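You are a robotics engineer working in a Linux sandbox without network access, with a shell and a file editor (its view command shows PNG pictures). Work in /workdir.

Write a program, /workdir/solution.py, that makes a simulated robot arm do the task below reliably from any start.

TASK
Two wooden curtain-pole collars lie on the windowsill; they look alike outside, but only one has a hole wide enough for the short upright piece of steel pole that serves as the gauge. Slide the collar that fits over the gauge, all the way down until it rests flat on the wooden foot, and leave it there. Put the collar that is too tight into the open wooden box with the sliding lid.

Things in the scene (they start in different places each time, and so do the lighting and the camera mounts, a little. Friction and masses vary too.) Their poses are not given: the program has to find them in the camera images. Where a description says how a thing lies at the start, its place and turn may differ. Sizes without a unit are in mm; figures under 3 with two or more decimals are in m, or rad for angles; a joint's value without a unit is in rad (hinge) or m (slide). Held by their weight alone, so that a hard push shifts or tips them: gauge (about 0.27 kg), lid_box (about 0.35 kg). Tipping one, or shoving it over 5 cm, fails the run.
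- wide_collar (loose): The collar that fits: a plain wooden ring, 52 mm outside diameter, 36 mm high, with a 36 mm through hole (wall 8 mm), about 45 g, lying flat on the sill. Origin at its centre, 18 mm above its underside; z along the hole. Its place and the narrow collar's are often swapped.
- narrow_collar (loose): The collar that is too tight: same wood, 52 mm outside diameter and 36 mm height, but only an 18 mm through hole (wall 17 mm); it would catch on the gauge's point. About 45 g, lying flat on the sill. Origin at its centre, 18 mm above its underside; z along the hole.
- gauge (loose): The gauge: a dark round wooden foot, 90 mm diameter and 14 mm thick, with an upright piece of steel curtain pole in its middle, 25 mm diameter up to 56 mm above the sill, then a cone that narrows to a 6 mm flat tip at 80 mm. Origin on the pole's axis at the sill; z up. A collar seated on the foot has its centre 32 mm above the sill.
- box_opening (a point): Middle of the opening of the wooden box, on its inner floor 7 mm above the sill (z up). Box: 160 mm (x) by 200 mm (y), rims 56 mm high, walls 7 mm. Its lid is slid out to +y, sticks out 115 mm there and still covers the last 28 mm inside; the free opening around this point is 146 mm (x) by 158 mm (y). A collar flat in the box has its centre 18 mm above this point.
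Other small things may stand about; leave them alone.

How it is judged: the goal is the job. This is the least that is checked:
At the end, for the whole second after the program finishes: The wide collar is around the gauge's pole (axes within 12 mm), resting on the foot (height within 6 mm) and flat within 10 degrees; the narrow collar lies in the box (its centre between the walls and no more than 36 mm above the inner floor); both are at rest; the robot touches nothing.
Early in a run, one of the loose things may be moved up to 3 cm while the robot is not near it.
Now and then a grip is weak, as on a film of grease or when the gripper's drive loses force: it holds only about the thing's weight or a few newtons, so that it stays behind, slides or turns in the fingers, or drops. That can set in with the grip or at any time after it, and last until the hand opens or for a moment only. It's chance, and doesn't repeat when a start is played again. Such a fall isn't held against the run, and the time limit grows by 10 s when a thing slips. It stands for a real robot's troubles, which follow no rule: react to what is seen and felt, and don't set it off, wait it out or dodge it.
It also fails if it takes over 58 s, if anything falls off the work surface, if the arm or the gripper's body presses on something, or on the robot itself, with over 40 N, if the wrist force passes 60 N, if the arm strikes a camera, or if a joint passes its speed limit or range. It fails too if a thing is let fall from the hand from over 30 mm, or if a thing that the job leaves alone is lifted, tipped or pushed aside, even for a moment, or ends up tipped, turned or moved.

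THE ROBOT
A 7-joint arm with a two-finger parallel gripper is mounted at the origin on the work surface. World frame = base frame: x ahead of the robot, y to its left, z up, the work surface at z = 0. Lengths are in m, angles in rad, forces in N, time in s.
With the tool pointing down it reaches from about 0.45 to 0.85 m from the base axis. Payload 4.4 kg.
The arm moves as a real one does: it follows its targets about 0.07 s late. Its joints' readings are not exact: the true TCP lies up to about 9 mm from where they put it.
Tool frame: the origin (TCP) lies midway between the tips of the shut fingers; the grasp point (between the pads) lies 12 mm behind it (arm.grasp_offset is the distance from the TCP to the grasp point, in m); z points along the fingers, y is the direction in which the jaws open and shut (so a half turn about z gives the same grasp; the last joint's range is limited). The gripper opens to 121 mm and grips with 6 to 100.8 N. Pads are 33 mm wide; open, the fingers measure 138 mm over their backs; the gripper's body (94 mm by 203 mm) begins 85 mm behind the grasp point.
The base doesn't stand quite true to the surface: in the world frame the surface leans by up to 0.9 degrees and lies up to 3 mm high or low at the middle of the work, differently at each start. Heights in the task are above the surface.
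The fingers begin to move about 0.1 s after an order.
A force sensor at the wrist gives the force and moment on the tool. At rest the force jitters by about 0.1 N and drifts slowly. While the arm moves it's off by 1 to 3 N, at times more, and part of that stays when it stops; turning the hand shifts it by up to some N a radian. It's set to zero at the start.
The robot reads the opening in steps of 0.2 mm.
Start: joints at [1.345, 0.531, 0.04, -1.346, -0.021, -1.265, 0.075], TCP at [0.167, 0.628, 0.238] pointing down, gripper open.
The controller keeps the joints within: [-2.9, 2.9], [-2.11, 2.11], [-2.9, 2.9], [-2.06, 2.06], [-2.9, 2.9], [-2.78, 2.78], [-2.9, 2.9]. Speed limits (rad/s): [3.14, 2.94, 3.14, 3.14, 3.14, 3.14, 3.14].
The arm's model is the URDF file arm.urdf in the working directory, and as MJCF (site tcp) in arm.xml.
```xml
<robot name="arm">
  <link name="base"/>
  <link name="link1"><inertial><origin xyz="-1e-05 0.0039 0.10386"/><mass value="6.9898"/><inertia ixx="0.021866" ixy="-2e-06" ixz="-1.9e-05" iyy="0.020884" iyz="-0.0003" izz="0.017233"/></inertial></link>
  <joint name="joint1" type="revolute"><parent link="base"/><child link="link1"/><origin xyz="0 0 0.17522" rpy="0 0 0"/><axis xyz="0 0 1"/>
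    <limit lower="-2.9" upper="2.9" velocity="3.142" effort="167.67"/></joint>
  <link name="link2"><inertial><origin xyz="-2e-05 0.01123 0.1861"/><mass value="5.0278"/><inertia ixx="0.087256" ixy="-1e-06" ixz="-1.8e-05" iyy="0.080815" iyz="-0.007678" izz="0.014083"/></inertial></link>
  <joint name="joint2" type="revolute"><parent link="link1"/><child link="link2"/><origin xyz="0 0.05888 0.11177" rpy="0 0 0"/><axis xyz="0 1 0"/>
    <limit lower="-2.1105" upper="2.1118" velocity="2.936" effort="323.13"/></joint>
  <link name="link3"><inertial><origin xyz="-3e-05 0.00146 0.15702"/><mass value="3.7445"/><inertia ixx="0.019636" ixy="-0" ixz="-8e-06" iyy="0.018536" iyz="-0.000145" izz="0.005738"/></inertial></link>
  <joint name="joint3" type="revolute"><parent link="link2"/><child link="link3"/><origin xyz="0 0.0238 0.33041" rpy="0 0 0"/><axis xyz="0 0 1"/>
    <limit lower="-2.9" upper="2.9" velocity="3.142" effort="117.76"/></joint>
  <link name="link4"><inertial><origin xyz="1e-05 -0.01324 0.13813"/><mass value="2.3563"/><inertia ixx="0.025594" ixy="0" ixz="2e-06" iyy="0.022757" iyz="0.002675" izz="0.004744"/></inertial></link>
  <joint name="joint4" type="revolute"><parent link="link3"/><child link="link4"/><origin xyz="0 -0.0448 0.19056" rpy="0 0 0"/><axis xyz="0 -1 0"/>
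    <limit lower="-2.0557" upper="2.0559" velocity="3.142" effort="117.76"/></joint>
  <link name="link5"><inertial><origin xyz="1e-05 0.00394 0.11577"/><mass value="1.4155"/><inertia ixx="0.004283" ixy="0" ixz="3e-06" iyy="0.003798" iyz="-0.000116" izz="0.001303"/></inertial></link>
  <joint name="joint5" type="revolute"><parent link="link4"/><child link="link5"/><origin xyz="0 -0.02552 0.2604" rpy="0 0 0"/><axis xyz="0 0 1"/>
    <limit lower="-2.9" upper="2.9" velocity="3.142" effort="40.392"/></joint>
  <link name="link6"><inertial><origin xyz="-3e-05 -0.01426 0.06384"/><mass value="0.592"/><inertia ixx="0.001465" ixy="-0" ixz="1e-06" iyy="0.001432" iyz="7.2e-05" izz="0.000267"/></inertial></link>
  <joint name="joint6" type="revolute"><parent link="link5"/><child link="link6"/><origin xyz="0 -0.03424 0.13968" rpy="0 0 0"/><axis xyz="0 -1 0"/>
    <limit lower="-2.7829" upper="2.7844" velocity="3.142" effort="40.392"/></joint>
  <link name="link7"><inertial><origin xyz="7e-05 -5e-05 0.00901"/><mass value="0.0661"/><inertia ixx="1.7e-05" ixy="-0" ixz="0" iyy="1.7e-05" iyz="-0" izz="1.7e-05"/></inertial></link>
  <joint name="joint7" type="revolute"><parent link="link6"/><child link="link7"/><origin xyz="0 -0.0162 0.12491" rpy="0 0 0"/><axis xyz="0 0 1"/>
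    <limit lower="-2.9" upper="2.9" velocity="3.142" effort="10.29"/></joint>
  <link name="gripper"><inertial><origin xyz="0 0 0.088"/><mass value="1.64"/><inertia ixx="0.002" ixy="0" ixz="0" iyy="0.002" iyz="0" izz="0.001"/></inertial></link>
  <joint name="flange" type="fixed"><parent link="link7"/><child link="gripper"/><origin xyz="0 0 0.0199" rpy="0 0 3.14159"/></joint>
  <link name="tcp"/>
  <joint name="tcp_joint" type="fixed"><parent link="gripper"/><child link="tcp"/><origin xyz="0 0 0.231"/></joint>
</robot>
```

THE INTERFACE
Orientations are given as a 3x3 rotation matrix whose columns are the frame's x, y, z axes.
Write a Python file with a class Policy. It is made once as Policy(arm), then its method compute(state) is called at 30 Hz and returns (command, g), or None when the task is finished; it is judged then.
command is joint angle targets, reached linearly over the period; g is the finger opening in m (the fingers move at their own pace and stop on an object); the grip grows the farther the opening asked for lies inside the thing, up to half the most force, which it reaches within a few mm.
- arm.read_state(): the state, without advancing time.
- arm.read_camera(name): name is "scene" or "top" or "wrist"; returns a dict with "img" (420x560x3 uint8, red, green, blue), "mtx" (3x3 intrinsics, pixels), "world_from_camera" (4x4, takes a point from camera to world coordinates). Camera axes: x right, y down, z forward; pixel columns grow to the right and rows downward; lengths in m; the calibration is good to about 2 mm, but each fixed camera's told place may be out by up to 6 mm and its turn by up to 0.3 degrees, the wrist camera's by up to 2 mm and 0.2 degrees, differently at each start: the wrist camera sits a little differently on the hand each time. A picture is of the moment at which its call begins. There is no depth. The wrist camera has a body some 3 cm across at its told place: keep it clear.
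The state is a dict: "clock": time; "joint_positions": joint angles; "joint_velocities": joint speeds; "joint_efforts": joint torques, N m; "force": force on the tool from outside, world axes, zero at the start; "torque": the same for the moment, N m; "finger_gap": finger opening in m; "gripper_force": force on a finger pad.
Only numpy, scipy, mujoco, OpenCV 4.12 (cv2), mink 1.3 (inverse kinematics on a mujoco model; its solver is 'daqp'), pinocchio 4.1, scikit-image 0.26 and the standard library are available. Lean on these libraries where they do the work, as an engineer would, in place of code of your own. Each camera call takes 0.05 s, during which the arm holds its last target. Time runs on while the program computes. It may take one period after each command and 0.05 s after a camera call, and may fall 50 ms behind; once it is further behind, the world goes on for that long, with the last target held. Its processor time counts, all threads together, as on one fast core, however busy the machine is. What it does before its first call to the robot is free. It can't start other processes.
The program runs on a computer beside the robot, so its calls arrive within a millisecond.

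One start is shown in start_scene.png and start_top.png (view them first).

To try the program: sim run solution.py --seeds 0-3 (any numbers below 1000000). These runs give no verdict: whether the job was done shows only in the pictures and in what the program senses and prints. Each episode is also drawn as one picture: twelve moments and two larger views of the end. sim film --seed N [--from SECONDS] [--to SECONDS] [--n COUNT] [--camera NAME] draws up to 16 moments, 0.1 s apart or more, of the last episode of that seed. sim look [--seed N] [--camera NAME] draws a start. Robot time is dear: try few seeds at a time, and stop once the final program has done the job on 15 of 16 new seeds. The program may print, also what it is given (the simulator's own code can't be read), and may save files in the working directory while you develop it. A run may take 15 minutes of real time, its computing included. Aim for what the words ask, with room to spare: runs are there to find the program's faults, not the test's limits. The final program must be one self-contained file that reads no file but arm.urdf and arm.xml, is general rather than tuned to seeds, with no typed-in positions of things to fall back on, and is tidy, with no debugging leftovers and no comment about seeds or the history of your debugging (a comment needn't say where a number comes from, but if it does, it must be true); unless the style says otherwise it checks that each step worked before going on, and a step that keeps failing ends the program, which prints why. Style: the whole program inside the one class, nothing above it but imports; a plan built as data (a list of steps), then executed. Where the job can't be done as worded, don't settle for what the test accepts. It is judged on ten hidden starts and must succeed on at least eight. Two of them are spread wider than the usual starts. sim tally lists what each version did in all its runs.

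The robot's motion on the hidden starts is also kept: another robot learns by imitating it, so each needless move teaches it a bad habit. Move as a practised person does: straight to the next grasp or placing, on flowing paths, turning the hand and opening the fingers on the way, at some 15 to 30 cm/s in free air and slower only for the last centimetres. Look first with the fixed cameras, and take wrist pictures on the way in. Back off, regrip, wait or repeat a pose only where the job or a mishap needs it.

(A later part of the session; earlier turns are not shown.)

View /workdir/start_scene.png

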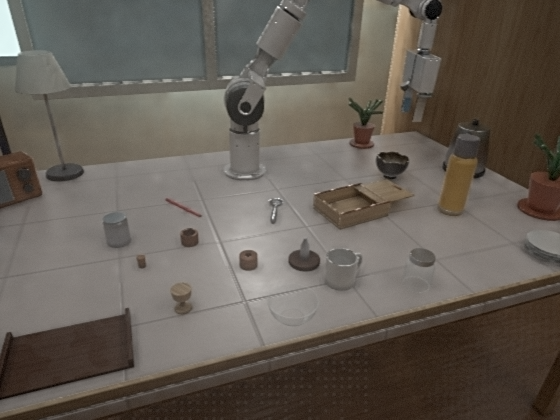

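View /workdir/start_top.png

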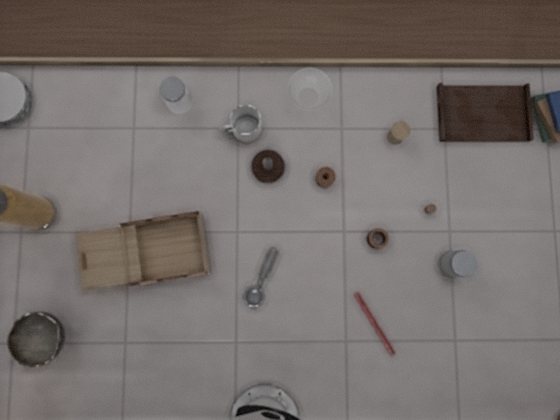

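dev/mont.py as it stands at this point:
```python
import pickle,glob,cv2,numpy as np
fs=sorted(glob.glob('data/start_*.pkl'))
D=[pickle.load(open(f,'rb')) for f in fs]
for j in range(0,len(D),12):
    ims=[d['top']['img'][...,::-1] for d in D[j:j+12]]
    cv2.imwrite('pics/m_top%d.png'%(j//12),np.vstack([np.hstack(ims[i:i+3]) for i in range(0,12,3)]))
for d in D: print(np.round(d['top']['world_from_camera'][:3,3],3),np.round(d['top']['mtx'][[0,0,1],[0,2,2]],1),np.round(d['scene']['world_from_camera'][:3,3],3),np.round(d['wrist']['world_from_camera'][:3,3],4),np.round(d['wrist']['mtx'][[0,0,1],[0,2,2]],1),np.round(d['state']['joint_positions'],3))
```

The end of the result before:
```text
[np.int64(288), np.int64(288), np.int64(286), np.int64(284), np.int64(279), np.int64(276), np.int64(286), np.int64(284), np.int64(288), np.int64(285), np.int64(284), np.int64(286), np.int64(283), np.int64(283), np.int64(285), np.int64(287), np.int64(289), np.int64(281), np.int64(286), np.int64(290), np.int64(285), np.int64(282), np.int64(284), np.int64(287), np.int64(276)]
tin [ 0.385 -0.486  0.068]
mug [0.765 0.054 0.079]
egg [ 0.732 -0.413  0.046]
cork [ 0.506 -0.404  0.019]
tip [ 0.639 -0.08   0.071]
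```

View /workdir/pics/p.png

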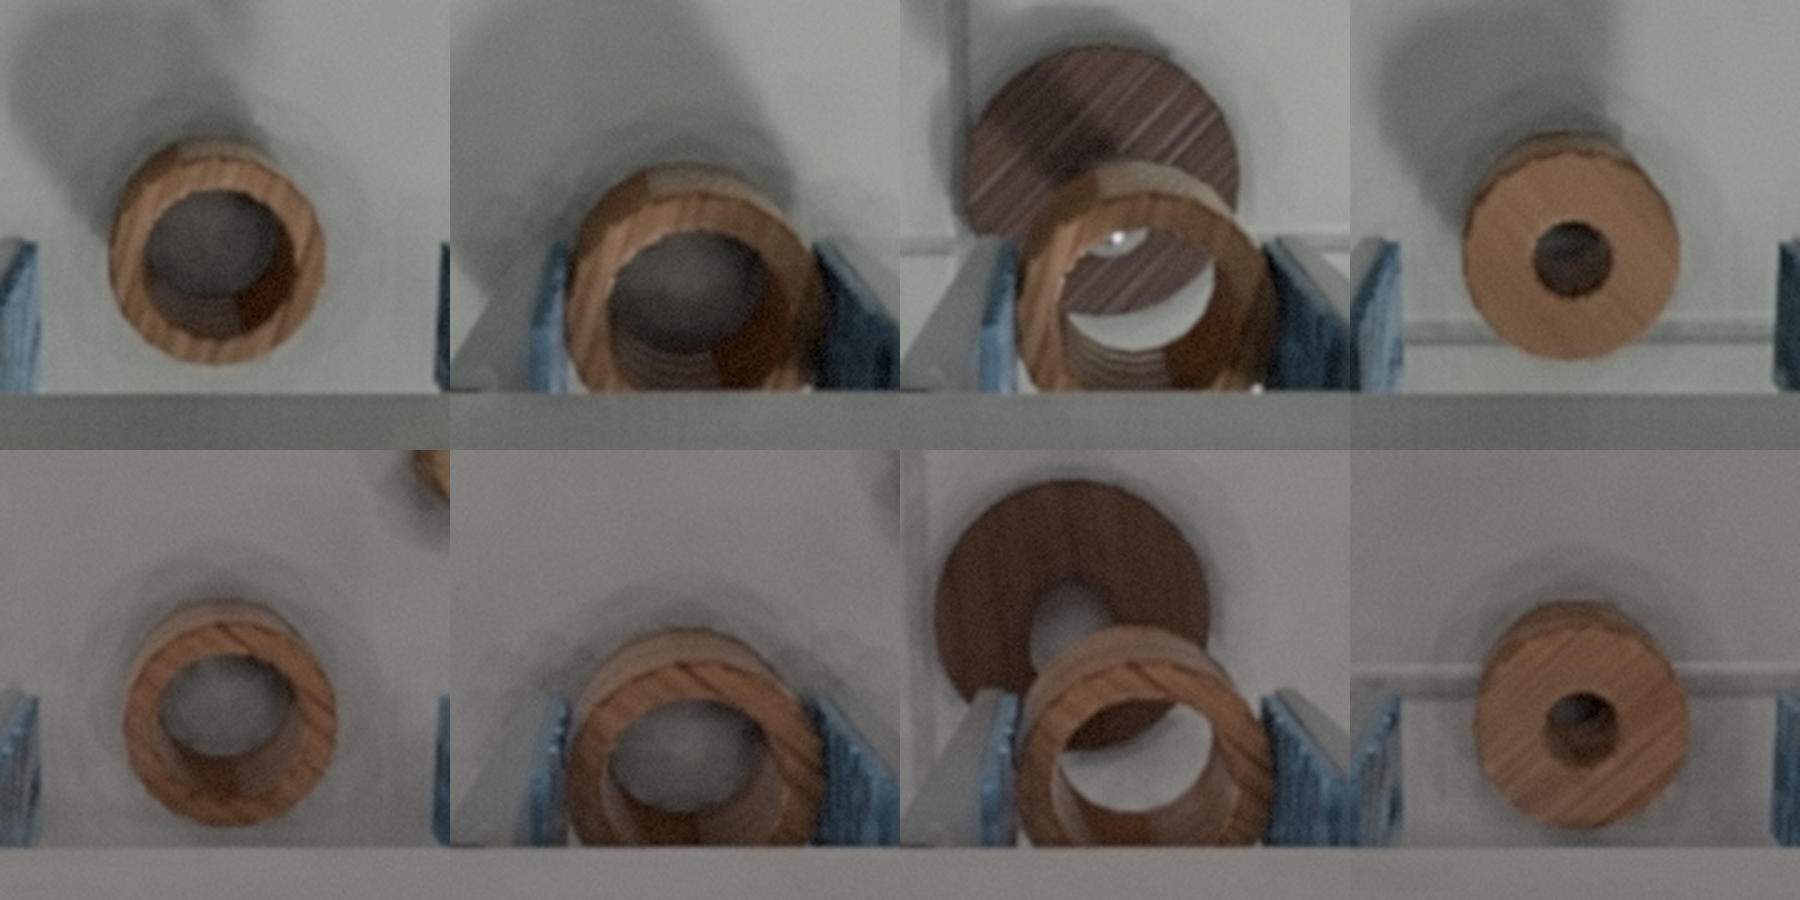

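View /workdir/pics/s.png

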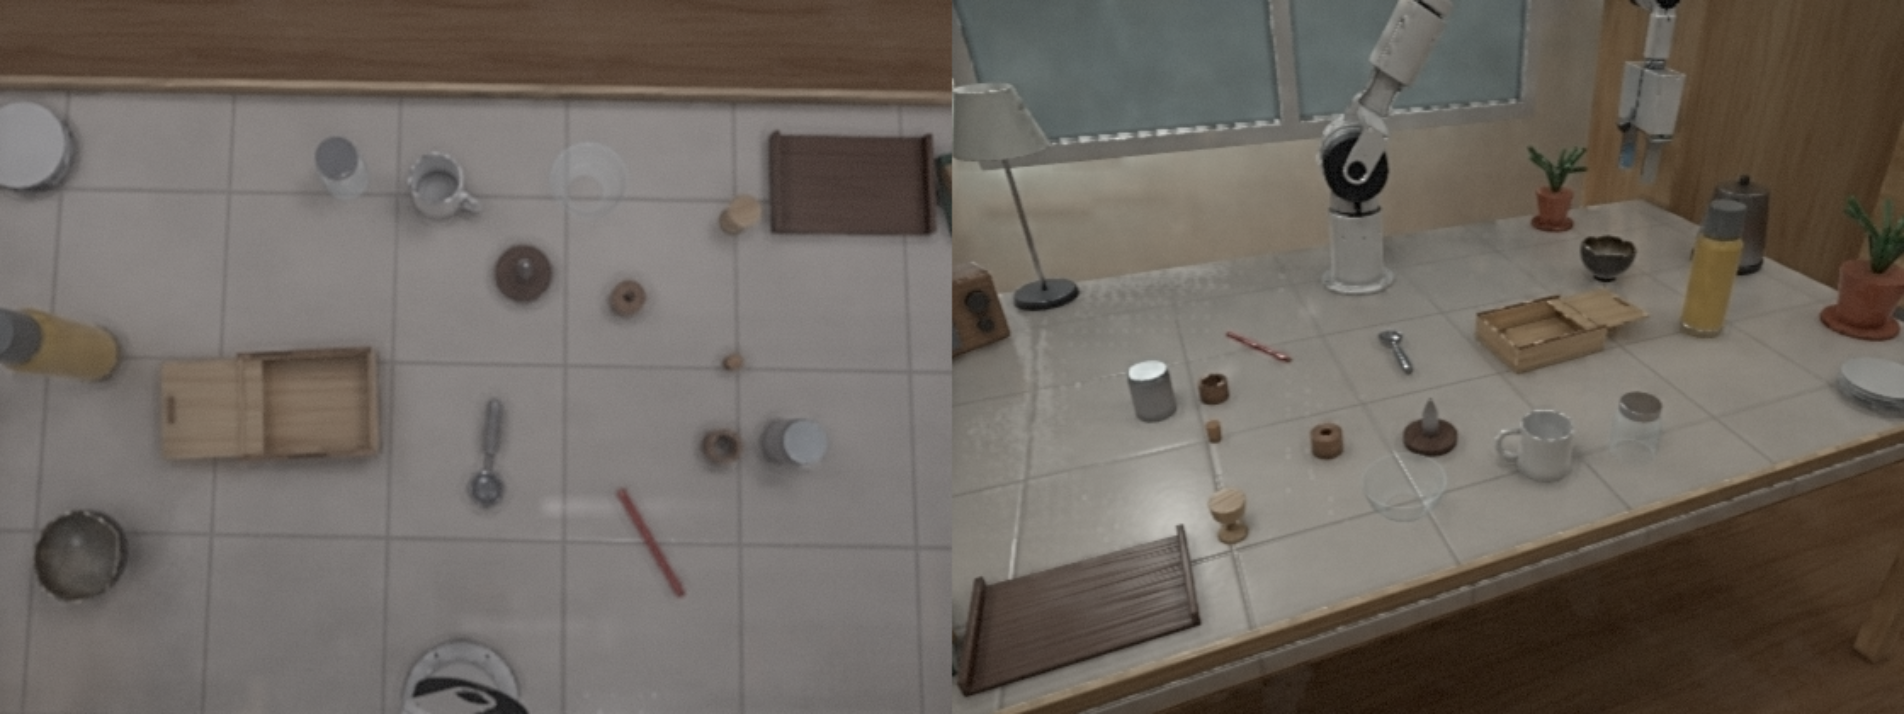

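```bash
cd /workdir; cat > solution.py <<'E'
import itertools
from types import SimpleNamespace

import cv2
import mink
import mujoco
import numpy as np
from scipy.optimize import least_squares
from scipy.spatial.transform import Rotation
from skimage.feature import peak_local_max


class Policy:
    """Seats the wide collar on the gauge and puts the narrow collar into the box.

    The top camera finds the things; the wrist camera measures them on the way in, by fitting
    their outlines. The hand's path is a sum of overlapping smooth strokes, so that corners are
    rounded and corrections blend in. Each step of the plan is a generator that yields once per
    control period and raises Mishap when its check fails.
    """

    class Mishap(Exception):
        """A step did not work; the message says why."""

    # Sizes of the things, m.
    RADIUS, HALF_HEIGHT = 0.026, 0.018
    HOLE = {"wide": 0.018, "narrow": 0.009}
    FOOT_RADIUS, FOOT_HALF_HEIGHT = 0.045, 0.007
    BOX_LENGTH, BOX_WIDTH, BOX_FLOOR = 0.315, 0.160, 0.007  # the length includes the lid
    BOX_OPENING = np.array([0.146, 0.158])

    # Motion. A pose is the grasp point, the hand's yaw and pitch, and the elbow swing (joint 3).
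    X, Y, Z, YAW, PITCH, ELBOW = range(6)
    UP = np.array([0.0, 0.0, 1.0])
    PERIOD, CAMERA_TIME = 1 / 30, 0.05
    SPEED, RISE_SPEED, TURN_SPEED, TOUCH_SPEED = 0.28, 0.22, 1.2, 0.015
    HOVER = 0.132  # at this height a held collar clears the gauge's point by 30 mm
    GRIP_ABOVE_CENTRE = 0.003
    OPEN, SHUT = 0.076, 0.046
    LIGHT_GRIP, TOUCH_FORCE, BUMP_FORCE = 18.0, 3.0, 20.0
    MAX_TILT = np.radians(25)  # the most that the hand leans to keep a held collar level
    MAX_MISHAPS = 4

    # Overhead maps: cell size, the corner with the largest x and y, and (columns, rows).
    CELL, MAP_CORNER, MAP_SIZE = 0.002, np.array([0.95, 0.70]), (680, 420)
    WRIST_ROWS = 272  # the gripper's body hides the rows below

    def __init__(self, arm):
        self.arm = arm
        self.plan = [
            (self.survey, None),
            (self.reach, "wide"),
            (self.grasp, "wide"),
            (self.lift, "wide"),
            (self.carry_to_gauge, "wide"),
            (self.lower, "wide"),
            (self.release, "wide"),
            (self.reach, "narrow"),
            (self.grasp, "narrow"),
            (self.lift, "narrow"),
            (self.carry_to_box, "narrow"),
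            (self.lower, "narrow"),
            (self.release, "narrow"),
            (self.come_to_rest, None),
        ]

        model = mujoco.MjModel.from_xml_path("arm.xml")
        self.commanded = mink.Configuration(model)
        self.measured = mink.Configuration(model)
        self.hand_task = mink.FrameTask("tcp", "site", 1.0, 0.5, lm_damping=1e-3)
        self.elbow_task = mink.PostureTask(model, cost=[0, 0, 0.01, 0, 0, 0, 0])
        self.limits = [
            mink.ConfigurationLimit(model, min_distance_from_limits=0.03),
            mink.VelocityLimit(model, {f"joint{i}": 2.0 for i in range(1, 8)}),
        ]

        self.state = None
        self.time = 0.0  # time along the path
        self.goal = None  # the pose at which all strokes end
        self.strokes = []
        self.opening = 0.121
        self.light_grip = False
        self.held = None  # the collar in the hand, with its centre and axis in the hand's frame
        self.things = {}
        self.elbow = 0.0
        self.clutter = None
        self.start_wood = None
        self.script = self.execute()

    # ------------------------------------------------------------------ running the plan

    def compute(self, state):
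        self.state = state
        if self.goal is None:
            self.commanded.update(state["joint_positions"])
            self.goal = self.measured_pose()
        try:
            next(self.script)
        except StopIteration:
            return None
        self.time += self.PERIOD
        self.regulate_grip()
        return self.solve_joints(self.pose_at(self.time)), self.opening

    def execute(self):
        """Runs the plan. After a mishap the collar is looked for and its steps are taken anew."""
        index, mishaps, lost = 0, {}, False
        while index < len(self.plan):
            step, name = self.plan[index]
            try:
                if lost:
                    step = self.recover
                    yield from step(name)
                    own = [i for i, entry in enumerate(self.plan) if entry[1] == name]
                    index, lost = (own[-1] + 1 if self.is_placed(name) else own[0]), False
                else:
                    yield from step(name)
                    index += 1
            except self.Mishap as why:
                print(f"{self.state['clock']:.1f} s, {step.__name__} ({name or 'all'}): {why}")
                mishaps[name] = mishaps.get(name, 0) + 1
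                lost = name is not None
                self.brake()
                if mishaps[name] > self.MAX_MISHAPS:
                    print("Giving up: the step keeps failing.")
                    yield from self.pause(0.4, watch=False)
                    return
        print(f"Done at {self.state['clock']:.1f} s: wide collar on the gauge, narrow one in the box.")

    # ------------------------------------------------------------------ the steps

    def survey(self, _):
        """Finds the collars, the gauge, the box and the clutter with the top camera."""
        yield
        shot = self.take_picture("top")
        plan_view = self.overhead(shot, 0.025)
        self.things = {"gauge": self.find_gauge(shot, plan_view), **self.find_collars(shot, plan_view)}
        self.things["box"] = self.find_box(shot)
        if self.things["box"] is None:
            raise self.Mishap("the box is not in sight")
        self.map_clutter(plan_view)
        # Near the base the hand only gets down to the sill with the elbow swung out.
        nearest = min(np.linalg.norm(thing.centre[:2]) for thing in self.things.values())
        self.elbow = np.interp(nearest, [0.39, 0.42, 0.46, 0.53], [-1.15, -0.85, -0.55, -0.15])

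    def reach(self, name):
        """Brings the open hand over a collar, measuring it on the way in."""
        collar = self.things[name]
        self.opening = self.OPEN
        self.travel([*collar.centre[:2], self.HOVER], self.grasp_yaw(name), pitch=0.0)
        seen = yield from self.sight(name)
        moved = np.linalg.norm(seen.centre[:2] - collar.centre[:2]) > 0.015
        self.things[name] = seen
        self.adjust([*seen.centre[:2], self.HOVER], self.grasp_yaw(name) if moved else None)
        yield from self.wait_until(lambda: self.way_left() < 0.015 and self.turn_left() < 0.2)

    def grasp(self, name):
        """Comes down around the collar, with a last correction on the way, and grips it."""
        collar = self.things[name]
        self.move_z(self.grasp_point(collar)[2])
        yield from self.wait_until(lambda: self.height_left() < 0.085)
        shot = yield from self.glance()
        seen = self.locate(shot, name, collar, 0.008)
        if seen is not None:
            if np.linalg.norm(seen.centre[:2] - collar.centre[:2]) > 0.008:
                raise self.Mishap("the collar is not where it was seen")
            collar = self.things[name] = seen
            self.adjust(self.grasp_point(collar))
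        yield from self.wait_until(lambda: self.height_left() < 0.002)
        self.opening = self.SHUT
        if name == "narrow":
            yield from self.pause(0.15)
            self.refresh_box()
        deadline = self.time + 0.8
        yield from self.wait_until(lambda: self.state["gripper_force"] > 30 or self.time > deadline)
        gap = self.state["finger_gap"]
        if abs(gap - 2 * self.RADIUS) > 0.004:
            raise self.Mishap(f"the fingers stopped at {gap * 1000:.0f} mm, not on the collar")
        self.hold(name, collar, self.measured_frame(), gap)
        self.held.centre[1] = 0.0

    def lift(self, name):
        """Lifts the collar clear of its neighbours and checks that it came along."""
        self.move_z(self.HOVER)
        yield from self.wait_until(lambda: self.height_left() < 0.06)

    def carry_to_gauge(self, name):
        """Carries the collar over the pole, measuring both in the same wrist pictures."""
        yield from self.stand_up_if_tilted()
        yaw = self.yaw_with_view(self.pose_at(self.time)[:2], self.things["gauge"].centre[:2], self.goal[self.YAW])
        self.travel(self.over_target(yaw), yaw, self.level_pitch())
        self.things["gauge"] = yield from self.sight("gauge")
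        yield from self.stand_up_if_tilted()
        self.adjust(self.over_target(), pitch=self.level_pitch())
        yield from self.wait_until(lambda: self.way_left() < 0.004 and self.turn_left() < 0.05)
        shot = yield from self.glance()
        self.measure_held(shot)
        yield from self.stand_up_if_tilted()
        self.things["gauge"] = self.locate(shot, "gauge", self.things["gauge"], 0.01) or self.things["gauge"]
        self.adjust(self.over_target(), pitch=self.level_pitch())
        yield from self.wait_until(lambda: self.way_left() < 0.004 and self.turn_left() < 0.05)

    def carry_to_box(self, name):
        """Carries the collar over the middle of the box's opening."""
        self.travel(self.over_target(), self.goal[self.YAW], 0.0)
        yield from self.wait_until(lambda: self.way_left() < 0.035)
        self.measure_held((yield from self.glance()))
        yield from self.wait_until(lambda: self.way_left() < 0.02)

    def lower(self, name):
        """Lowers the collar until it is felt to rest on the gauge's foot or the box's floor."""
        doubt = 0.004 if name == "wide" else 0.008
        error = yield from self.set_down(self.target(name)[2], doubt)
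        if error > doubt + 0.004:
            raise self.Mishap(f"the collar caught on something {error * 1000:.0f} mm too high")

    def release(self, name):
        """Lets go, rises, and checks on the way up that the collar lies where it should."""
        yield from self.let_go()
        self.move_z(self.HOVER)
        yield from self.wait_until(lambda: self.height_left() < 0.05)
        shot = yield from self.glance()
        seen = self.locate(shot, name, self.things[name], 0.012)
        if seen is None:
            raise self.Mishap("the collar is not seen where it was put")
        self.things[name] = seen
        if not self.is_placed(name):
            raise self.Mishap("the collar is not in its place")
        yield from self.wait_until(lambda: self.height_left() < 0.025)

    def come_to_rest(self, _):
        yield from self.finish_moving()

    # ------------------------------------------------------------------ parts of steps

    def sight(self, name):
        """Measures a thing with the wrist camera as the hand nears it; steps back if it is hidden."""
        for way_left in (0.05, 0.004, None):
            if way_left is None:
                self.adjust(self.goal[:3] - 0.04 * self.rotation(self.goal[self.YAW], 0.0)[:, 0])
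            yield from self.wait_until(lambda: self.way_left() < (way_left or 0.004) and self.height_left() < 0.02)
            shot = yield from self.glance()
            if self.held:
                self.measure_held(shot)
            seen = self.locate(shot, name, self.things[name], 0.05)
            if seen is not None:
                return seen
        raise self.Mishap(f"the wrist camera does not find '{name}'")

    def set_down(self, floor, doubt):
        """Lowers the held collar to touch; returns how far above the expected floor it stopped."""
        turn = self.rotation(*self.goal[[self.YAW, self.PITCH]])
        upright = abs((turn @ self.held.axis)[2])
        underside = self.HALF_HEIGHT * upright + self.RADIUS * np.sqrt(max(0.0, 1 - upright ** 2))
        expected = floor + underside - (turn @ self.held.centre)[2]
        self.move_z(expected + doubt + 0.002, speed=0.16)
        # A light grip lets the collar give in the fingers if it lands early.
        self.light_grip, self.opening = True, self.state["finger_gap"]
        forces = []

        def pressed(limit):
            forces.append(self.state["force"][2])
            return len(forces) > 4 and forces[-1] - np.median(forces[-9:-2]) > limit

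        yield from self.wait_until(lambda: pressed(8.0) or self.height_left() < 0.003, bumps=False)
        if self.height_left() < 0.003:
            self.add_stroke({self.Z: expected - doubt - 0.008}, (2 * doubt + 0.01) / self.TOUCH_SPEED, 0.15)
            yield from self.wait_until(lambda: pressed(self.TOUCH_FORCE) or not self.strokes, bumps=False)
        touched = bool(self.strokes)
        self.strokes = []
        self.goal[self.Z] = self.measured_pose()[self.Z] + 0.0002
        if not touched:
            print("No touch was felt; the collar may have slid in the fingers.")
        return self.goal[self.Z] - expected

    def let_go(self):
        width = self.held.width
        self.drop_from_books()
        self.opening = width + 0.016
        deadline = self.time + 0.8
        yield from self.wait_until(lambda: self.state["finger_gap"] > width + 0.005 or self.time > deadline, bumps=False)
        if self.state["finger_gap"] < width + 0.005:
            raise self.Mishap("the fingers did not open")

    def stand_up_if_tilted(self):
        """A collar held too crooked for the pole is set down so that it falls flat, to be regripped."""
        if abs(self.held_tilt()) <= self.MAX_TILT:
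            return
        tilt = self.held_tilt()
        if tilt < -np.radians(80):
            tilt += np.pi
        pitch = -np.sign(tilt) * max(0.0, abs(tilt) - np.radians(30))
        spot, yaw = self.free_spot(pitch)
        self.travel([*spot, self.HOVER + 0.02], yaw, pitch)
        yield from self.wait_until(lambda: self.way_left() < 0.01 and self.turn_left() < 0.05)
        yield from self.set_down(self.sill_height(), 0.008)
        yield from self.let_go()
        self.move_z(self.HOVER)
        yield from self.wait_until(lambda: self.height_left() < 0.03)
        self.travel(self.goal[:3], self.nearest_yaw(np.arctan2(spot[1], spot[0]) + np.pi / 2, yaw), 0.0)
        yield from self.finish_moving()
        raise self.Mishap("the collar sat crooked in the fingers and was set down for a new grip")

    def recover(self, name):
        """Gets the hand clear and finds the collar again, first below the hand, then from above."""
        self.move_z(max(self.HOVER, self.goal[self.Z]))
        if self.held:
            yield from self.finish_moving(bumps=False)
            self.travel([*self.free_spot(0.0)[0], self.HOVER], self.goal[self.YAW], 0.0)
            yield from self.wait_until(lambda: self.way_left() < 0.01)
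            self.measure_held((yield from self.glance()))
            yield from self.set_down(self.sill_height(), 0.008)
            yield from self.let_go()
            self.move_z(self.HOVER)
        self.opening = self.OPEN
        self.adjust(self.goal[:3], pitch=0.0)
        yield from self.finish_moving(bumps=False)
        yield from self.pause(0.15)
        if self.search_below(name):
            return
        for spot in self.new_wood(name)[:1]:
            if (yield from self.search_at(name, spot)):
                return
        if name == "narrow" and np.linalg.norm(self.goal[:2] - self.target(name)[:2]) < 0.2:
            if (yield from self.search_at(name, self.target(name)[:2])):
                return
        # The arm may be hiding the collar from the top camera: swing it aside.
        bearing = np.arctan2(self.goal[self.Y], self.goal[self.X])
        bearing = 0.7 if bearing < 0.15 else -0.9
        self.travel([0.5 * np.cos(bearing), 0.5 * np.sin(bearing), 0.24], bearing, 0.0)
        yield from self.finish_moving()
        for spot in self.new_wood(name)[:2]:
            if (yield from self.search_at(name, spot)):
                return
        raise self.Mishap("the collar is nowhere to be seen")

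    def search_at(self, name, spot):
        self.travel([*spot, self.HOVER + 0.02], np.arctan2(spot[1], spot[0]), 0.0)
        yield from self.finish_moving()
        return self.search_below(name)

    # ------------------------------------------------------------------ where things should go

    def target(self, name):
        """The point on which the middle of the collar's underside is to rest."""
        if name == "wide":
            return self.things["gauge"].centre + self.FOOT_HALF_HEIGHT * self.UP
        return np.array([*self.things["box"].centre[:2], self.sill_height() + self.BOX_FLOOR])

    def sill_height(self):
        return self.things["gauge"].centre[2] - self.FOOT_HALF_HEIGHT

    def is_placed(self, name):
        collar = self.things[name]
        off = collar.centre - self.target(name) - self.HALF_HEIGHT * self.UP
        if name == "wide":
            return np.linalg.norm(off[:2]) < 0.01 and off[2] < 0.01 and abs(collar.axis[2]) > np.cos(0.2)
        along = self.things["box"].axis[:2]
        return (abs(off[:2] @ [along[1], -along[0]]) < self.BOX_OPENING[0] / 2
                and abs(off[:2] @ along) < self.BOX_OPENING[1] / 2 + 0.01 and off[2] < 0.025)

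    def over_target(self, yaw=None):
        """The grasp point that puts the held collar, level, above its target."""
        name = self.held.name
        turn = self.rotation(self.goal[self.YAW] if yaw is None else yaw, self.level_pitch())
        return np.array([*(self.target(name) - turn @ self.held.centre)[:2], self.sill_height() + self.HOVER])

    def grasp_point(self, collar):
        point = collar.centre + self.GRIP_ABOVE_CENTRE * self.UP
        if np.linalg.norm(point[:2] - self.things["gauge"].centre[:2]) < self.FOOT_RADIUS + 0.04:
            point[2] = max(point[2], self.target("wide")[2] + self.arm.grasp_offset + 0.005)
        return point

    def grasp_yaw(self, name):
        """The yaw that keeps the fingers clear of the neighbours with little turning."""
        collar = self.things[name]
        bearing = np.arctan2(collar.centre[1], collar.centre[0])
        if abs(collar.axis[2]) < np.cos(0.2):
            return self.nearest_yaw(np.arctan2(collar.axis[1], collar.axis[0]), bearing)
        handy = np.clip(self.goal[self.YAW], bearing - 0.8, bearing + 0.8)
        if name == "wide":
            handy = self.yaw_with_view(collar.centre[:2], self.things["gauge"].centre[:2], bearing)
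        points, weights = self.obstacles(name, collar.centre[:2], 0.12)

        def cost(yaw):
            local = np.abs(points @ self.rotation(yaw, 0.0)[:2, :2])
            outside = np.abs(local - [0.0, self.OPEN / 2 + 0.006]) - [0.0165, 0.006]
            distance = np.linalg.norm(np.maximum(outside, 0.0), axis=1)
            return weights @ np.exp(-distance / 0.008) + 4.0 * (yaw - handy) ** 2

        return min(bearing + np.linspace(-1.6, 1.6, 33), key=cost)

    def free_spot(self, pitch):
        """A nearby clear place to set a collar down, and the yaw at which a leaning hand fits there."""
        here = self.pose_at(self.time)
        points, weights = self.obstacles(self.held.name, here[:2], 0.7)
        points, weights = points[::5] + here[:2], weights[::5]
        lean = np.sin(-pitch)
        span = sorted([-0.08 * np.sign(lean or 1.0), 0.08 * np.sign(lean or 1.0) + 0.2 * lean])
        options = []
        for radius, bearing, side in itertools.product(np.arange(0.47, 0.72, 0.03), np.arange(-0.9, 0.3, 0.06), (-1, 1)):
            spot, yaw = radius * np.array([np.cos(bearing), np.sin(bearing)]), bearing + side * np.pi / 2
            local = (points - spot) @ self.rotation(yaw, 0.0)[:2, :2]
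            inside = (local[:, 0] > span[0]) & (local[:, 0] < span[1]) & (np.abs(local[:, 1]) < 0.08 + 0.05 * abs(lean))
            effort = 20 * np.linalg.norm(spot - here[:2]) + abs(yaw - here[self.YAW])
            options.append((weights @ inside + effort, spot, yaw))
        return min(options, key=lambda option: option[0])[1:]

    def obstacles(self, name, centre, radius):
        """Weighted points, relative to centre, that cover all but the named collar."""
        points, weights = [self.clutter[0]], [self.clutter[1]]
        for other in {"wide", "narrow", "gauge"} - {name}:
            rim = self.ring(self.things[other].centre, self.UP, self.FOOT_RADIUS if other == "gauge" else self.RADIUS)
            points.append(rim[:, :2])
            weights.append(np.full(len(rim), 5.0))
        points, weights = np.vstack(points) - centre, np.concatenate(weights)
        near = np.linalg.norm(points, axis=1) < radius
        return points[near], weights[near]

    def yaw_with_view(self, start, end, yaw):
        """The yaw nearest to the given one at which the wrist camera can see the way ahead."""
        heading = np.arctan2(end[1] - start[1], end[0] - start[0])
        off = (heading - yaw + np.pi) % (2 * np.pi) - np.pi
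        bearing = np.arctan2(end[1], end[0])
        return np.clip(yaw + off - np.clip(off, -1.75, 1.75), bearing - 1.6, bearing + 1.6)

    @staticmethod
    def nearest_yaw(yaw, reference):
        return reference + (yaw - reference + np.pi / 2) % np.pi - np.pi / 2

    # ------------------------------------------------------------------ the collar in the hand

    def hold(self, name, collar, hand, width):
        turn, origin = hand
        self.held = SimpleNamespace(name=name, width=width, centre=(collar.centre - origin) @ turn,
                                    axis=collar.axis @ turn)

    def held_in_world(self, hand):
        turn, origin = hand
        return SimpleNamespace(centre=origin + turn @ self.held.centre, axis=turn @ self.held.axis)

    def held_tilt(self):
        return np.arctan(self.held.axis[0] / (self.held.axis[2] or 1e-9))

    def level_pitch(self):
        tilt = self.held_tilt()
        return -tilt if self.held.name == "wide" and 0.08 < abs(tilt) <= self.MAX_TILT else 0.0

    def drop_from_books(self):
        self.things[self.held.name] = self.held_in_world(self.measured_frame())
        self.held, self.light_grip = None, False

    def measure_held(self, shot):
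        """Updates the collar's place in the hand; it may have slid or turned since it was gripped."""
        name, believed = self.held.name, self.held_in_world(shot.hand)
        seen = self.locate(shot, name, believed, 0.005)
        if seen is None or seen.support < 0.75:
            jaws, fingers = shot.hand[0][:, 1], shot.hand[0][:, 2]
            guesses = [SimpleNamespace(centre=believed.centre + slide * fingers,
                                       axis=Rotation.from_rotvec(turn * jaws).apply(believed.axis))
                       for slide in (0.0, 0.011, 0.022) for turn in (0.0, -0.3, 0.3, -0.7, 0.7, -1.1, 1.1, 1.57)]
            seen = self.best_of(shot, name, guesses, 0.012) or seen
        if seen is not None:
            self.hold(name, seen, shot.hand, self.held.width)

    def regulate_grip(self):
        """Keeps a light grip at its force, and squeezes again as soon as it goes slack."""
        if not self.light_grip:
            return
        force = self.state["gripper_force"]
        if force < 4.0:
            self.light_grip, self.opening = False, self.SHUT
        else:
            self.opening += 3e-6 * (force - self.LIGHT_GRIP)

    # ------------------------------------------------------------------ waiting and watching

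    def wait_until(self, done, bumps=True):
        """Lets the motion run on, watching for a lost collar and for bumps."""
        calm = self.state["force"]
        while True:
            if self.held and self.state["finger_gap"] < min(self.held.width - 0.002, self.SHUT + 0.002):
                self.drop_from_books()
                raise self.Mishap("the collar slipped from the fingers")
            if bumps and np.linalg.norm(self.state["force"] - calm) > self.BUMP_FORCE:
                self.strokes, self.goal = [], self.measured_pose()
                raise self.Mishap("the hand bumped into something")
            if done():
                return
            yield

    def pause(self, seconds, watch=True):
        end = self.time + seconds
        if watch:
            yield from self.wait_until(lambda: self.time >= end)
        while self.time < end:
            yield

    def finish_moving(self, bumps=True):
        yield from self.wait_until(lambda: not self.strokes, bumps)

    def glance(self):
        """Takes a wrist picture on the move; the target runs ahead to bridge the camera's hold."""
        self.time += self.CAMERA_TIME / 2
        yield
        shot = self.take_picture("wrist")
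        self.time += self.CAMERA_TIME / 2
        return shot

    # ------------------------------------------------------------------ motion

    def add_stroke(self, targets, duration, ramp, bow=None):
        """Adds a move of some pose coordinates: it ramps up, cruises, and ramps down."""
        change = np.zeros(6)
        for axis, value in targets.items():
            change[axis] = value - self.goal[axis]
        self.goal = self.goal + change
        bow = np.zeros(6) if bow is None else np.r_[bow, np.zeros(4)]
        self.strokes.append((self.time, max(duration, ramp), ramp, change, bow))

    def pose_at(self, time):
        def run_up(t, ramp):
            u = np.clip(t / ramp, 0.0, 1.0)
            return ramp * (u ** 3 - u ** 4 / 2) + max(0.0, t - ramp)

        self.strokes = [s for s in self.strokes if s[0] + s[1] + s[2] > self.time]
        pose = self.goal.copy()
        for start, duration, ramp, change, bow in self.strokes:
            share = (run_up(time - start, ramp) - run_up(time - start - duration, ramp)) / duration
            pose += (share - 1) * change + 4 * share * (1 - share) * bow
        return pose

    def travel(self, point, yaw, pitch):
        """Moves in free air, bowing away from the base only as far as the arm's reach demands."""
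        start, end = self.goal[:2], np.asarray(point[:2])
        share = np.linspace(0, 1, 21)[:, None]
        line, outward = start + share * (end - start), (start + end) / np.linalg.norm(start + end)
        least = min(0.48, np.linalg.norm(start), np.linalg.norm(end)) - 0.01
        for bow in np.arange(0.0, 0.4, 0.01):
            path = line + 4 * share * (1 - share) * bow * outward
            if np.linalg.norm(path, axis=1).min() >= least:
                break
        length = np.linalg.norm(np.diff(path, axis=0), axis=1).sum()
        turn = np.abs(np.array([yaw, pitch, self.elbow]) - self.goal[3:]).max()
        duration = max(np.hypot(length, point[2] - self.goal[self.Z]) / self.SPEED, turn / self.TURN_SPEED)
        self.add_stroke(dict(enumerate([*point, yaw, pitch, self.elbow])), duration, 0.45, bow * outward)

    def adjust(self, point, yaw=None, pitch=None):
        """Blends a correction into the motion under way."""
        angles = [self.goal[self.YAW] if yaw is None else yaw, self.goal[self.PITCH] if pitch is None else pitch]
        distance, turn = np.linalg.norm(point - self.goal[:3]), np.abs(angles - self.goal[3:5]).max()
        duration = max(distance / 0.12, turn / self.TURN_SPEED)
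        self.add_stroke(dict(enumerate([*point, *angles])), duration, float(np.clip(duration, 0.18, 0.3)))

    def move_z(self, height, speed=None):
        self.add_stroke({self.Z: height}, abs(height - self.goal[self.Z]) / (speed or self.RISE_SPEED), 0.38)

    def brake(self, ramp=0.2):
        """Replaces all strokes by a smooth stop."""
        pose = self.pose_at(self.time)
        velocity = (self.pose_at(self.time + 0.01) - pose) / 0.01
        self.goal = pose + velocity * ramp / 2
        self.strokes = [(self.time - ramp, ramp, ramp, velocity * ramp, np.zeros(6))]

    def way_left(self):
        return np.linalg.norm((self.goal - self.pose_at(self.time))[:2])

    def height_left(self):
        return abs((self.goal - self.pose_at(self.time))[self.Z])

    def turn_left(self):
        return np.abs((self.goal - self.pose_at(self.time))[3:5]).max()

    @staticmethod
    def rotation(yaw, pitch):
        return Rotation.from_euler("ZXY", [yaw, np.pi, pitch]).as_matrix()

    def solve_joints(self, pose):
        turn = self.rotation(pose[self.YAW], pose[self.PITCH])
        tcp = pose[:3] + self.arm.grasp_offset * turn[:, 2]
        self.hand_task.set_target(mink.SE3.from_rotation_and_translation(mink.SO3.from_matrix(turn), tcp))
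        posture = self.commanded.q.copy()
        posture[2] = pose[self.ELBOW]
        self.elbow_task.set_target(posture)
        step = self.PERIOD / 3
        for _ in range(3):
            velocity = mink.solve_ik(self.commanded, [self.hand_task, self.elbow_task], step, "daqp",
                                     damping=1e-6, limits=self.limits)
            self.commanded.integrate_inplace(velocity, step)
        return self.commanded.q.copy()

    def measured_frame(self, state=None):
        """The hand's orientation and its grasp point, from the joint readings."""
        self.measured.update((state or self.state)["joint_positions"])
        frame = self.measured.get_transform_frame_to_world("tcp", "site").as_matrix()
        return frame[:3, :3], frame[:3, 3] - self.arm.grasp_offset * frame[:3, 2]

    def measured_pose(self):
        turn, origin = self.measured_frame()
        yaw, _, pitch = Rotation.from_matrix(turn).as_euler("ZYX")[0], None, np.arcsin(turn[2, 0])
        yaw = np.arctan2(turn[0, 1], -turn[1, 1])
        return np.array([*origin, yaw, pitch, self.state["joint_positions"][2]])

    # ------------------------------------------------------------------ pictures

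    def take_picture(self, camera):
        """A picture scaled so that the sill is white, with its projection and what the hand hides."""
        state = self.arm.read_state()
        raw = self.arm.read_camera(camera)
        rgb = cv2.GaussianBlur(raw["img"].astype(np.float32), (0, 0), 0.8) + 1.0
        sample = rgb[:self.WRIST_ROWS if camera == "wrist" else None:6, ::6].reshape(-1, 3)
        tint = np.abs(np.diff(np.log(sample))).max(axis=1)
        rgb /= np.median(sample[tint <= max(0.12, np.percentile(tint, 5))], axis=0)
        red, green = rgb[..., 0], rgb[..., 1]
        shot = SimpleNamespace(
            rgb=rgb, hand=self.measured_frame(state), eye=raw["world_from_camera"][:3, 3],
            projection=raw["mtx"] @ np.linalg.inv(raw["world_from_camera"])[:3],
            focal=raw["mtx"][0, 0], clear=np.zeros(red.shape, np.uint8))
        # Wood against the sill, and a collar's face against its hole: both are brighter in these.
        shot.slopes = [[cv2.Sobel(image, -1, dx, 1 - dx, scale=1 / 8) for dx in (1, 0)]
                       for image in (3 * red - 4 * green, 3 * red - 2 * green)]
        shot.clear[3:self.WRIST_ROWS if camera == "wrist" else -3, 3:-3] = 1
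        if camera == "wrist":
            turn, origin = shot.hand
            for side in (-1, 1):
                finger = np.array([[x, side * (state["finger_gap"] / 2 + y), z] for x in (-0.02, 0.02)
                                   for z, back in ((0.013, 0.011), (-0.07, 0.022)) for y in (0.001, back)])
                self.hide(shot.clear, self.project(shot, origin + finger @ turn.T))
        return shot

    @staticmethod
    def hide(clear, pixels, margin=1):
        hull = cv2.convexHull(np.round(pixels).astype(np.int32))
        cv2.fillConvexPoly(clear, hull, 0)
        cv2.polylines(clear, [hull], True, 0, margin)

    @staticmethod
    def project(shot, points):
        image = points @ shot.projection[:, :3].T + shot.projection[:, 3]
        return image[:, :2] / image[:, 2:]

    @staticmethod
    def sample(image, pixels):
        return cv2.remap(image, pixels.astype(np.float32), None, cv2.INTER_LINEAR)

    def overhead(self, shot, height):
        """The picture redrawn to scale on a level plane, as colour ratios that ignore shadows."""
        plane = np.array([[0, -self.CELL, self.MAP_CORNER[0]], [-self.CELL, 0, self.MAP_CORNER[1]],
                          [0, 0, height], [0, 0, 1]])
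        rgb = np.where(shot.clear[..., None], shot.rgb, np.float32(1))
        rgb = cv2.warpPerspective(rgb, shot.projection @ plane, self.MAP_SIZE,
                                  flags=cv2.INTER_LINEAR | cv2.WARP_INVERSE_MAP, borderValue=(1, 1, 1))
        red, green, blue = cv2.split(cv2.log(rgb))
        view = SimpleNamespace(redness=red - green, yellowness=green - blue, light=green)
        for ratio in (view.redness, view.yellowness):
            ratio -= np.median(ratio[::4, ::4])
        view.wood = np.clip(view.redness, 0, 0.15) * (view.yellowness > -0.03)
        return view

    def cell_to_world(self, cells):
        return self.MAP_CORNER - self.CELL * np.asarray(cells)

    def blank(self, image, centre, radius):
        row, column = np.round((self.MAP_CORNER - centre[:2]) / self.CELL).astype(int)
        cv2.circle(image, (int(column), int(row)), int(radius / self.CELL), 0, -1)

    def round_spots(self, image, inner, outer, count):
        """Places where a ring of the given radii stands out from its surroundings, best first."""
        half = int((outer + 0.016) / self.CELL)
        distance = self.CELL * np.hypot(*np.mgrid[-half:half + 1, -half:half + 1])
        ring, around = (distance >= inner) & (distance < outer), (distance > outer + 0.006) & (distance < outer + 0.016)
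        response = cv2.filter2D(image, -1, (ring / ring.sum() - around / around.sum()).astype(np.float32))
        peaks = peak_local_max(response[::2, ::2], min_distance=6, threshold_abs=0.045, num_peaks=count)
        return list(self.cell_to_world(2 * peaks))

    # ------------------------------------------------------------------ finding things from above

    def find_gauge(self, shot, view):
        dark_wood = view.wood * (view.light < -0.45)
        guesses = [SimpleNamespace(centre=np.array([*spot, self.FOOT_HALF_HEIGHT]), axis=self.UP)
                   for spot in self.round_spots(dark_wood, 0.025, self.FOOT_RADIUS - 0.002, 3)]
        gauge = self.best_of(shot, "gauge", guesses, 0.01, level=True)
        if gauge is None:
            raise self.Mishap("the gauge is not in sight")
        return gauge

    def find_collars(self, shot, view):
        """The two round wooden things with the plainest holes; the larger hole is the wide collar's."""
        found = []
        for spot in self.round_spots(view.wood, 0.014, self.RADIUS, 8):
            guess = SimpleNamespace(centre=np.array([*spot, self.HALF_HEIGHT]), axis=self.UP)
            thing = self.locate(shot, "plain", guess, 0.008, level=True)
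            if thing is not None:
                core, middle, rim = (self.face_brightness(shot, thing, radius) for radius in (0.003, 0.014, 0.021))
                found.append((1 - core / max(middle, rim), middle / rim, thing))
        found = sorted(found, key=lambda entry: -entry[0])[:2]
        if len(found) < 2 or found[1][0] < 0.12:
            raise self.Mishap("the two collars are not in sight")
        wide, narrow = sorted(found, key=lambda entry: entry[1])
        return {"wide": wide[2], "narrow": narrow[2]}

    def face_brightness(self, shot, collar, radius):
        """How much a circle on the collar's upper face looks like lit wood."""
        circle = self.project(shot, self.ring(collar.centre + self.HALF_HEIGHT * self.UP, self.UP, radius))
        return np.median(self.sample(shot.rgb, circle[None])[0] @ [3, -2, 0])

    def find_box(self, shot):
        """The box as the middle of its opening and the direction of its lid, or None."""
        view = self.overhead(shot, 0.05)
        mask = ((view.redness > 0.06) & (view.yellowness > 0.03) & (view.yellowness < 0.1 + 1.5 * view.redness)).astype(np.uint8)
        self.blank(mask, self.things["gauge"].centre, self.FOOT_RADIUS + 0.004)
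        mask = cv2.morphologyEx(mask, cv2.MORPH_CLOSE, np.ones((3, 3), np.uint8))
        mask = cv2.morphologyEx(mask, cv2.MORPH_OPEN, np.ones((17, 17), np.uint8))
        for contour in cv2.findContours(mask, cv2.RETR_EXTERNAL, cv2.CHAIN_APPROX_SIMPLE)[0]:
            corners = self.cell_to_world(cv2.boxPoints(cv2.minAreaRect(contour))[:, ::-1])
            short, long = sorted(np.diff(corners[:3], axis=0), key=np.linalg.norm)
            length, width = np.linalg.norm(long), np.linalg.norm(short)
            filled = cv2.contourArea(contour) * self.CELL ** 2 > 0.8 * length * width
            if not (filled and abs(length - self.BOX_LENGTH - 0.008) < 0.025 and abs(width - self.BOX_WIDTH) < 0.025):
                continue
            # The open half is both wider and a deeper red than the lid.
            middle, along = corners.mean(axis=0), long / length
            cells = np.argwhere(cv2.drawContours(np.zeros_like(mask), [contour], 0, 1, -1))
            along *= -np.sign(view.redness[tuple(cells.T)] @ ((self.cell_to_world(cells) - middle) @ along))
            opening = middle + along * (0.007 + self.BOX_OPENING[1] / 2 - self.BOX_LENGTH / 2)
            return SimpleNamespace(centre=np.array([*opening, self.BOX_FLOOR]), axis=np.array([*along, 0.0]))
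        return None

    def refresh_box(self):
        self.things["box"] = self.find_box(self.take_picture("top")) or self.things["box"]

    def map_clutter(self, view):
        """Notes all that is not bare sill; mere darkness may be a shadow and counts for less."""
        tinted = cv2.blur(np.hypot(view.redness, view.yellowness), (3, 3)) > 0.04
        light = np.clip(200 + 100 * view.light, 0, 255).astype(np.uint8)
        uneven = cv2.absdiff(cv2.medianBlur(light, 7), cv2.medianBlur(light, 75)) > 14
        weight = np.maximum(tinted, 0.2 * uneven).astype(np.float32)
        self.start_wood = view.wood.copy()
        self.blank(weight, self.things["gauge"].centre, self.FOOT_RADIUS + 0.01)
        for name in self.HOLE:
            self.blank(weight, self.things[name].centre, self.RADIUS + 0.012)
            self.blank(self.start_wood, self.things[name].centre, self.RADIUS + 0.012)
        cells = np.argwhere(weight)
        self.clutter = self.cell_to_world(cells), weight[tuple(cells.T)]

    def new_wood(self, name, shot=None):
        """Collar-sized wooden spots that were not there at the start, other than the other collar."""
        wood = self.overhead(shot or self.take_picture("top"), 0.025).wood
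        spots = self.round_spots(np.maximum(wood - self.start_wood, 0), 0.008, 0.022, 6)
        other = self.things["wide" if name == "narrow" else "narrow"].centre[:2]
        return [spot for spot in spots if np.linalg.norm(spot - other) > 0.035 and 0.38 < np.linalg.norm(spot) < 0.88]

    def search_below(self, name):
        """Looks for the collar, flat or on its side, in a wrist picture."""
        shot = self.take_picture("wrist")
        sill, target = self.sill_height(), self.target(name)
        spots = [np.array([*spot, sill]) for spot in self.new_wood(name, shot)[:3]]
        if np.linalg.norm(target[:2] - self.goal[:2]) < 0.12:
            steps = (0.0,) if name == "wide" else (-0.04, 0.0, 0.04)
            spots += [target + [dx, dy, 0] for dx in steps for dy in steps]
        flat = [SimpleNamespace(centre=spot + self.HALF_HEIGHT * self.UP, axis=self.UP) for spot in spots]
        lying = [SimpleNamespace(centre=spot + self.RADIUS * self.UP, axis=np.array([np.cos(a), np.sin(a), 0.0]))
                 for spot in spots for a in np.arange(8) * np.pi / 8]
        seen = self.best_of(shot, name, flat, 0.03)
        if seen is None or seen.support < 0.8:
            rivals = [seen, self.best_of(shot, name, lying, 0.025)]
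            seen = max(filter(None, rivals), key=lambda rival: rival.support, default=None)
        if seen is not None:
            self.things[name] = seen
        return seen is not None

    # ------------------------------------------------------------------ fitting outlines

    @staticmethod
    def across(axis):
        """Two unit vectors square to an axis and to each other."""
        x, y, z = axis if axis[2] >= 0 else -axis
        k = 1 / (1 + z)
        return np.array([[1 - k * x * x, -k * x * y, -x], [-k * x * y, 1 - k * y * y, -y]])

    def ring(self, centre, axis, radius):
        angles = np.arange(60) * np.pi / 30
        return centre + radius * np.stack([np.cos(angles), np.sin(angles)], axis=1) @ self.across(axis)

    def outlines(self, shot, name, centre, axis, hole):
        """Pixel sets whose convex hulls are the thing's silhouette and, if asked for, its hole."""
        radius, half = (self.FOOT_RADIUS, self.FOOT_HALF_HEIGHT) if name == "gauge" else (self.RADIUS, self.HALF_HEIGHT)
        to_face = half * axis * np.sign(axis @ (shot.eye - centre))
        circle = self.ring(np.zeros(3), axis, 1.0)
        sets = [centre + np.vstack([radius * circle + to_face, radius * circle - to_face])]
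        if hole:
            sets.append(centre + to_face + self.HOLE[name] * circle)
        return [self.project(shot, points) for points in sets]

    def contours(self, shot, name, thing):
        """Evenly spaced pixels along each outline, with their outward normals."""
        sight_line = (shot.eye - thing.centre) / np.linalg.norm(shot.eye - thing.centre)
        hole = name in self.HOLE and abs(thing.axis @ sight_line) > 0.5
        result = []
        for pixels, count in zip(self.outlines(shot, name, thing.centre, thing.axis, hole), (64, 32)):
            hull = cv2.convexHull(pixels.astype(np.float32))[:, 0]
            hull = np.vstack([hull, hull[:1]])
            arc = np.r_[0, np.cumsum(np.linalg.norm(np.diff(hull, axis=0), axis=1))]
            stations = np.arange(count) * arc[-1] / count
            points = np.stack([np.interp(stations, arc, column) for column in hull.T], axis=1)
            tangents = np.roll(points, -1, axis=0) - np.roll(points, 1, axis=0)
            normals = tangents[:, ::-1] * [1, -1] / np.linalg.norm(tangents, axis=1, keepdims=True)
            result.append((points, normals))
        return result

    def edge_strength(self, shot, clear, kind, pixels, normals):
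        """How steeply the picture turns from wood to sill (kind 0) or from hole to wood (kind 1)."""
        slope = sum(self.sample(shot.slopes[kind][i], pixels) * normals[:, i, None] for i in (0, 1))
        visible = self.sample(clear, pixels)
        return (slope if kind else -slope) * visible, visible

    def unhidden(self, shot, name):
        clear = shot.clear
        if self.held and name != self.held.name:
            clear, collar = clear.copy(), self.held_in_world(shot.hand)
            self.hide(clear, self.outlines(shot, self.held.name, collar.centre, collar.axis, False)[0], 9)
        return clear

    def slide(self, shot, clear, name, guess, reach):
        """Shifts a guess sideways to where its outlines lie on the most edges; returns it and its score."""
        scale = shot.focal / np.linalg.norm(shot.eye - guess.centre)
        steps = np.arange(-reach, reach + 1e-6, min(reach / 3, 2.0 / scale))
        moves = np.stack([*np.meshgrid(steps, steps), np.zeros((len(steps),) * 2)], axis=-1).reshape(-1, 3)
        moves = moves[np.linalg.norm(moves, axis=1) <= reach * 1.1]
        shifts = self.project(shot, guess.centre + moves) - self.project(shot, guess.centre[None])
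        hits = in_view = total = 0
        for kind, (points, normals) in enumerate(self.contours(shot, name, guess)):
            strength, visible = self.edge_strength(shot, clear, kind, points[::2, None] + shifts, normals[::2])
            hits = hits + np.clip(strength, -0.04, 0.12).sum(axis=0)
            in_view, total = in_view + visible.sum(axis=0), total + len(visible)
        score = hits / (in_view + 0.3 * total)
        best = np.argmax(score)
        return SimpleNamespace(centre=guess.centre + moves[best], axis=guess.axis), score[best]

    def locate(self, shot, name, guess, reach, level=False):
        """Fits a thing's pose near a guess; None if the picture does not bear it out.

        With level set, the guess's height and axis are kept: a far camera cannot measure them.
        """
        clear = self.unhidden(shot, name)
        thing = self.slide(shot, clear, name, guess, reach)[0]
        if reach > 0.015:
            thing = self.slide(shot, clear, name, thing, 0.005)[0]
        start, tips = thing.centre, self.across(guess.axis)
        tilt_doubt = 1e-3 if level or name == "gauge" else 0.1
        doubt = np.array([0.02, 0.02, 1e-4 if level else 0.01, tilt_doubt, tilt_doubt])

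        def pose(values):
            change = values * doubt
            axis = guess.axis + change[3:] @ tips
            return start + change[:3], axis / np.linalg.norm(axis)

        values = np.zeros(5)
        for window in (2.5, 1.5) if level else (5.0, 2.5):
            edges, in_view = self.find_edges(shot, clear, name, thing, window)
            if sum(len(normals) for normals, _ in edges) < 16:
                return None

            def misfit(values):
                outlines = self.outlines(shot, name, *pose(values), len(edges) > 1)
                gaps = [(normals @ outline.T).max(axis=1) - reach for outline, (normals, reach) in zip(outlines, edges)]
                return np.concatenate([*gaps, 0.5 * values])

            fit = least_squares(misfit, values, loss="cauchy", f_scale=0.7, max_nfev=6, xtol=1e-3, ftol=1e-3)
            values = fit.x
            thing = SimpleNamespace(**dict(zip(("centre", "axis"), pose(values))))
        agreeing = np.sum(np.abs(fit.fun[:-5]) < 1.2)
        thing.support = agreeing / in_view
        return thing if agreeing >= 22 and thing.support > 0.6 else None

    def find_edges(self, shot, clear, name, thing, window):
        """The edges near each outline, as normals and distances along them, and the count looked for."""
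        offsets = np.arange(-window, window + 0.1, 0.25)
        edges, in_view = [], 0
        for kind, (points, normals) in enumerate(self.contours(shot, name, thing)):
            lines = points[:, None] + offsets[:, None] * normals[:, None]
            strength, visible = self.edge_strength(shot, clear, kind, lines, normals)
            strength = cv2.blur(strength.astype(np.float32), (5, 1))
            peak, visible = strength.argmax(axis=1), visible.all(axis=1)
            found = visible & (strength.max(axis=1) > 0.035) & (peak > 0) & (peak < len(offsets) - 1)
            edges.append((normals[found], (np.sum(points * normals, axis=1) + offsets[peak])[found]))
            in_view += visible.sum()
        return edges, in_view

    def best_of(self, shot, name, guesses, reach, level=False):
        """Fits the most promising of several guesses and returns the best fit, or None."""
        clear = self.unhidden(shot, name)
        ranked = sorted((self.slide(shot, clear, name, guess, reach) for guess in guesses), key=lambda pair: -pair[1])
        fits = [self.locate(shot, name, guess, 0.005, level) for guess, _ in ranked[:3]]
        return max(filter(None, fits), key=lambda fit: fit.support, default=None)
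E
cat > dev/off.py <<'E'
import pickle,glob,cv2,numpy as np,sys,time
sys.path.insert(0,'.')
from solution import Policy
from types import SimpleNamespace as NS
np.set_printoptions(precision=4,suppress=True,linewidth=200)
cv2.setNumThreads(1)
class Arm:
    grasp_offset=.0115
    def read_state(s): return s.st
    def read_camera(s,n): return s.d[n]
def draw(p,shot,img,name,t,col=(0,255,0),k=1):
    for pts,n in p.contours(shot,name,t):
        for q in pts: cv2.circle(img,(int((q[0]+.5)*k),int((q[1]+.5)*k)),1 if k>1 else 0,col,-1)
if __name__=='__main__':
  ims=[]
  for i,f in enumerate(sorted(glob.glob('data/start_*.pkl'))):
    a=Arm();a.d=pickle.load(open(f,'rb'));a.st=a.d['state'];p=Policy(a);p.state=a.st;p.goal=p.measured_pose()
    t=time.process_time()
    try: list(p.survey(None))
    except p.Mishap as e: print(i,e);continue
    t=time.process_time()-t
    shot=p.take_picture('top');v=p.overhead(shot,.025);s=''
    for spot in p.round_spots(v.wood,.014,.026,8):
        th=p.locate(shot,'plain',NS(centre=np.r_[spot,.018],axis=p.UP),.008,True)
        if th:
            c,m,r=(p.face_brightness(shot,th,r) for r in (.003,.014,.021));s+=' [%.2f %.2f s%.2f h%.2f w%.2f]'%(*spot,th.support,1-c/max(m,r),m/r)
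    print(i,'%.2fs'%t,'g%.2f'%p.things['gauge'].support,p.things['box'].axis[:2],s)
    img=a.d['top']['img'][...,::-1].copy()
    for q,w in zip(p.project(shot,np.c_[p.clutter[0],np.full(len(p.clutter[0]),.025)]).astype(int),p.clutter[1]):
        if 0<=q[0]<560 and 0<=q[1]<420: img[q[1],q[0],0 if w<1 else 2]=220
    for n,c in (('wide',(0,255,0)),('narrow',(0,255,255)),('gauge',(255,255,0))):
        draw(p,shot,img,n,p.things[n],c)
        if n!='gauge':
            y=p.grasp_yaw(n);p.goal[3]=y;R=p.rotation(y,0)
            for sd in(-1,1):
                q=p.project(shot,p.things[n].centre+np.array([[.016,sd*.043,0],[-.016,sd*.043,0]])@R.T).astype(int);cv2.line(img,tuple(q[0]),tuple(q[1]),c,3)
    b=p.things['box'];u=b.axis;w=np.array([u[1],-u[0],0])
    cv2.polylines(img,[p.project(shot,np.array([b.centre+[0,0,.049]+u*.079*i+w*.073*j for i,j in((1,1),(1,-1),(-1,-1),(-1,1))])).astype(np.int32)],True,(0,255,0))
    ims.append(img[50:370,30:520])
  while len(ims)%4: ims.append(ims[0]*0)
  cv2.imwrite('pics/o.png',np.vstack([np.hstack(ims[i:i+4]) for i in range(0,min(24,len(ims)),4)]))
E
python3 - <<'E'
s=open('/workdir/solution.py').read()
s=s.replace('''        yaw, _, pitch = Rotation.from_matrix(turn).as_euler("ZYX")[0], None, np.arcsin(turn[2, 0])
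        yaw = np.arctan2(turn[0, 1], -turn[1, 1])
''','''        yaw, pitch = np.arctan2(turn[0, 1], -turn[1, 1]), np.arcsin(turn[2, 0])
''')
open('/workdir/solution.py','w').write(s)
E
OMP_NUM_THREADS=1 python3 dev/off.py
```

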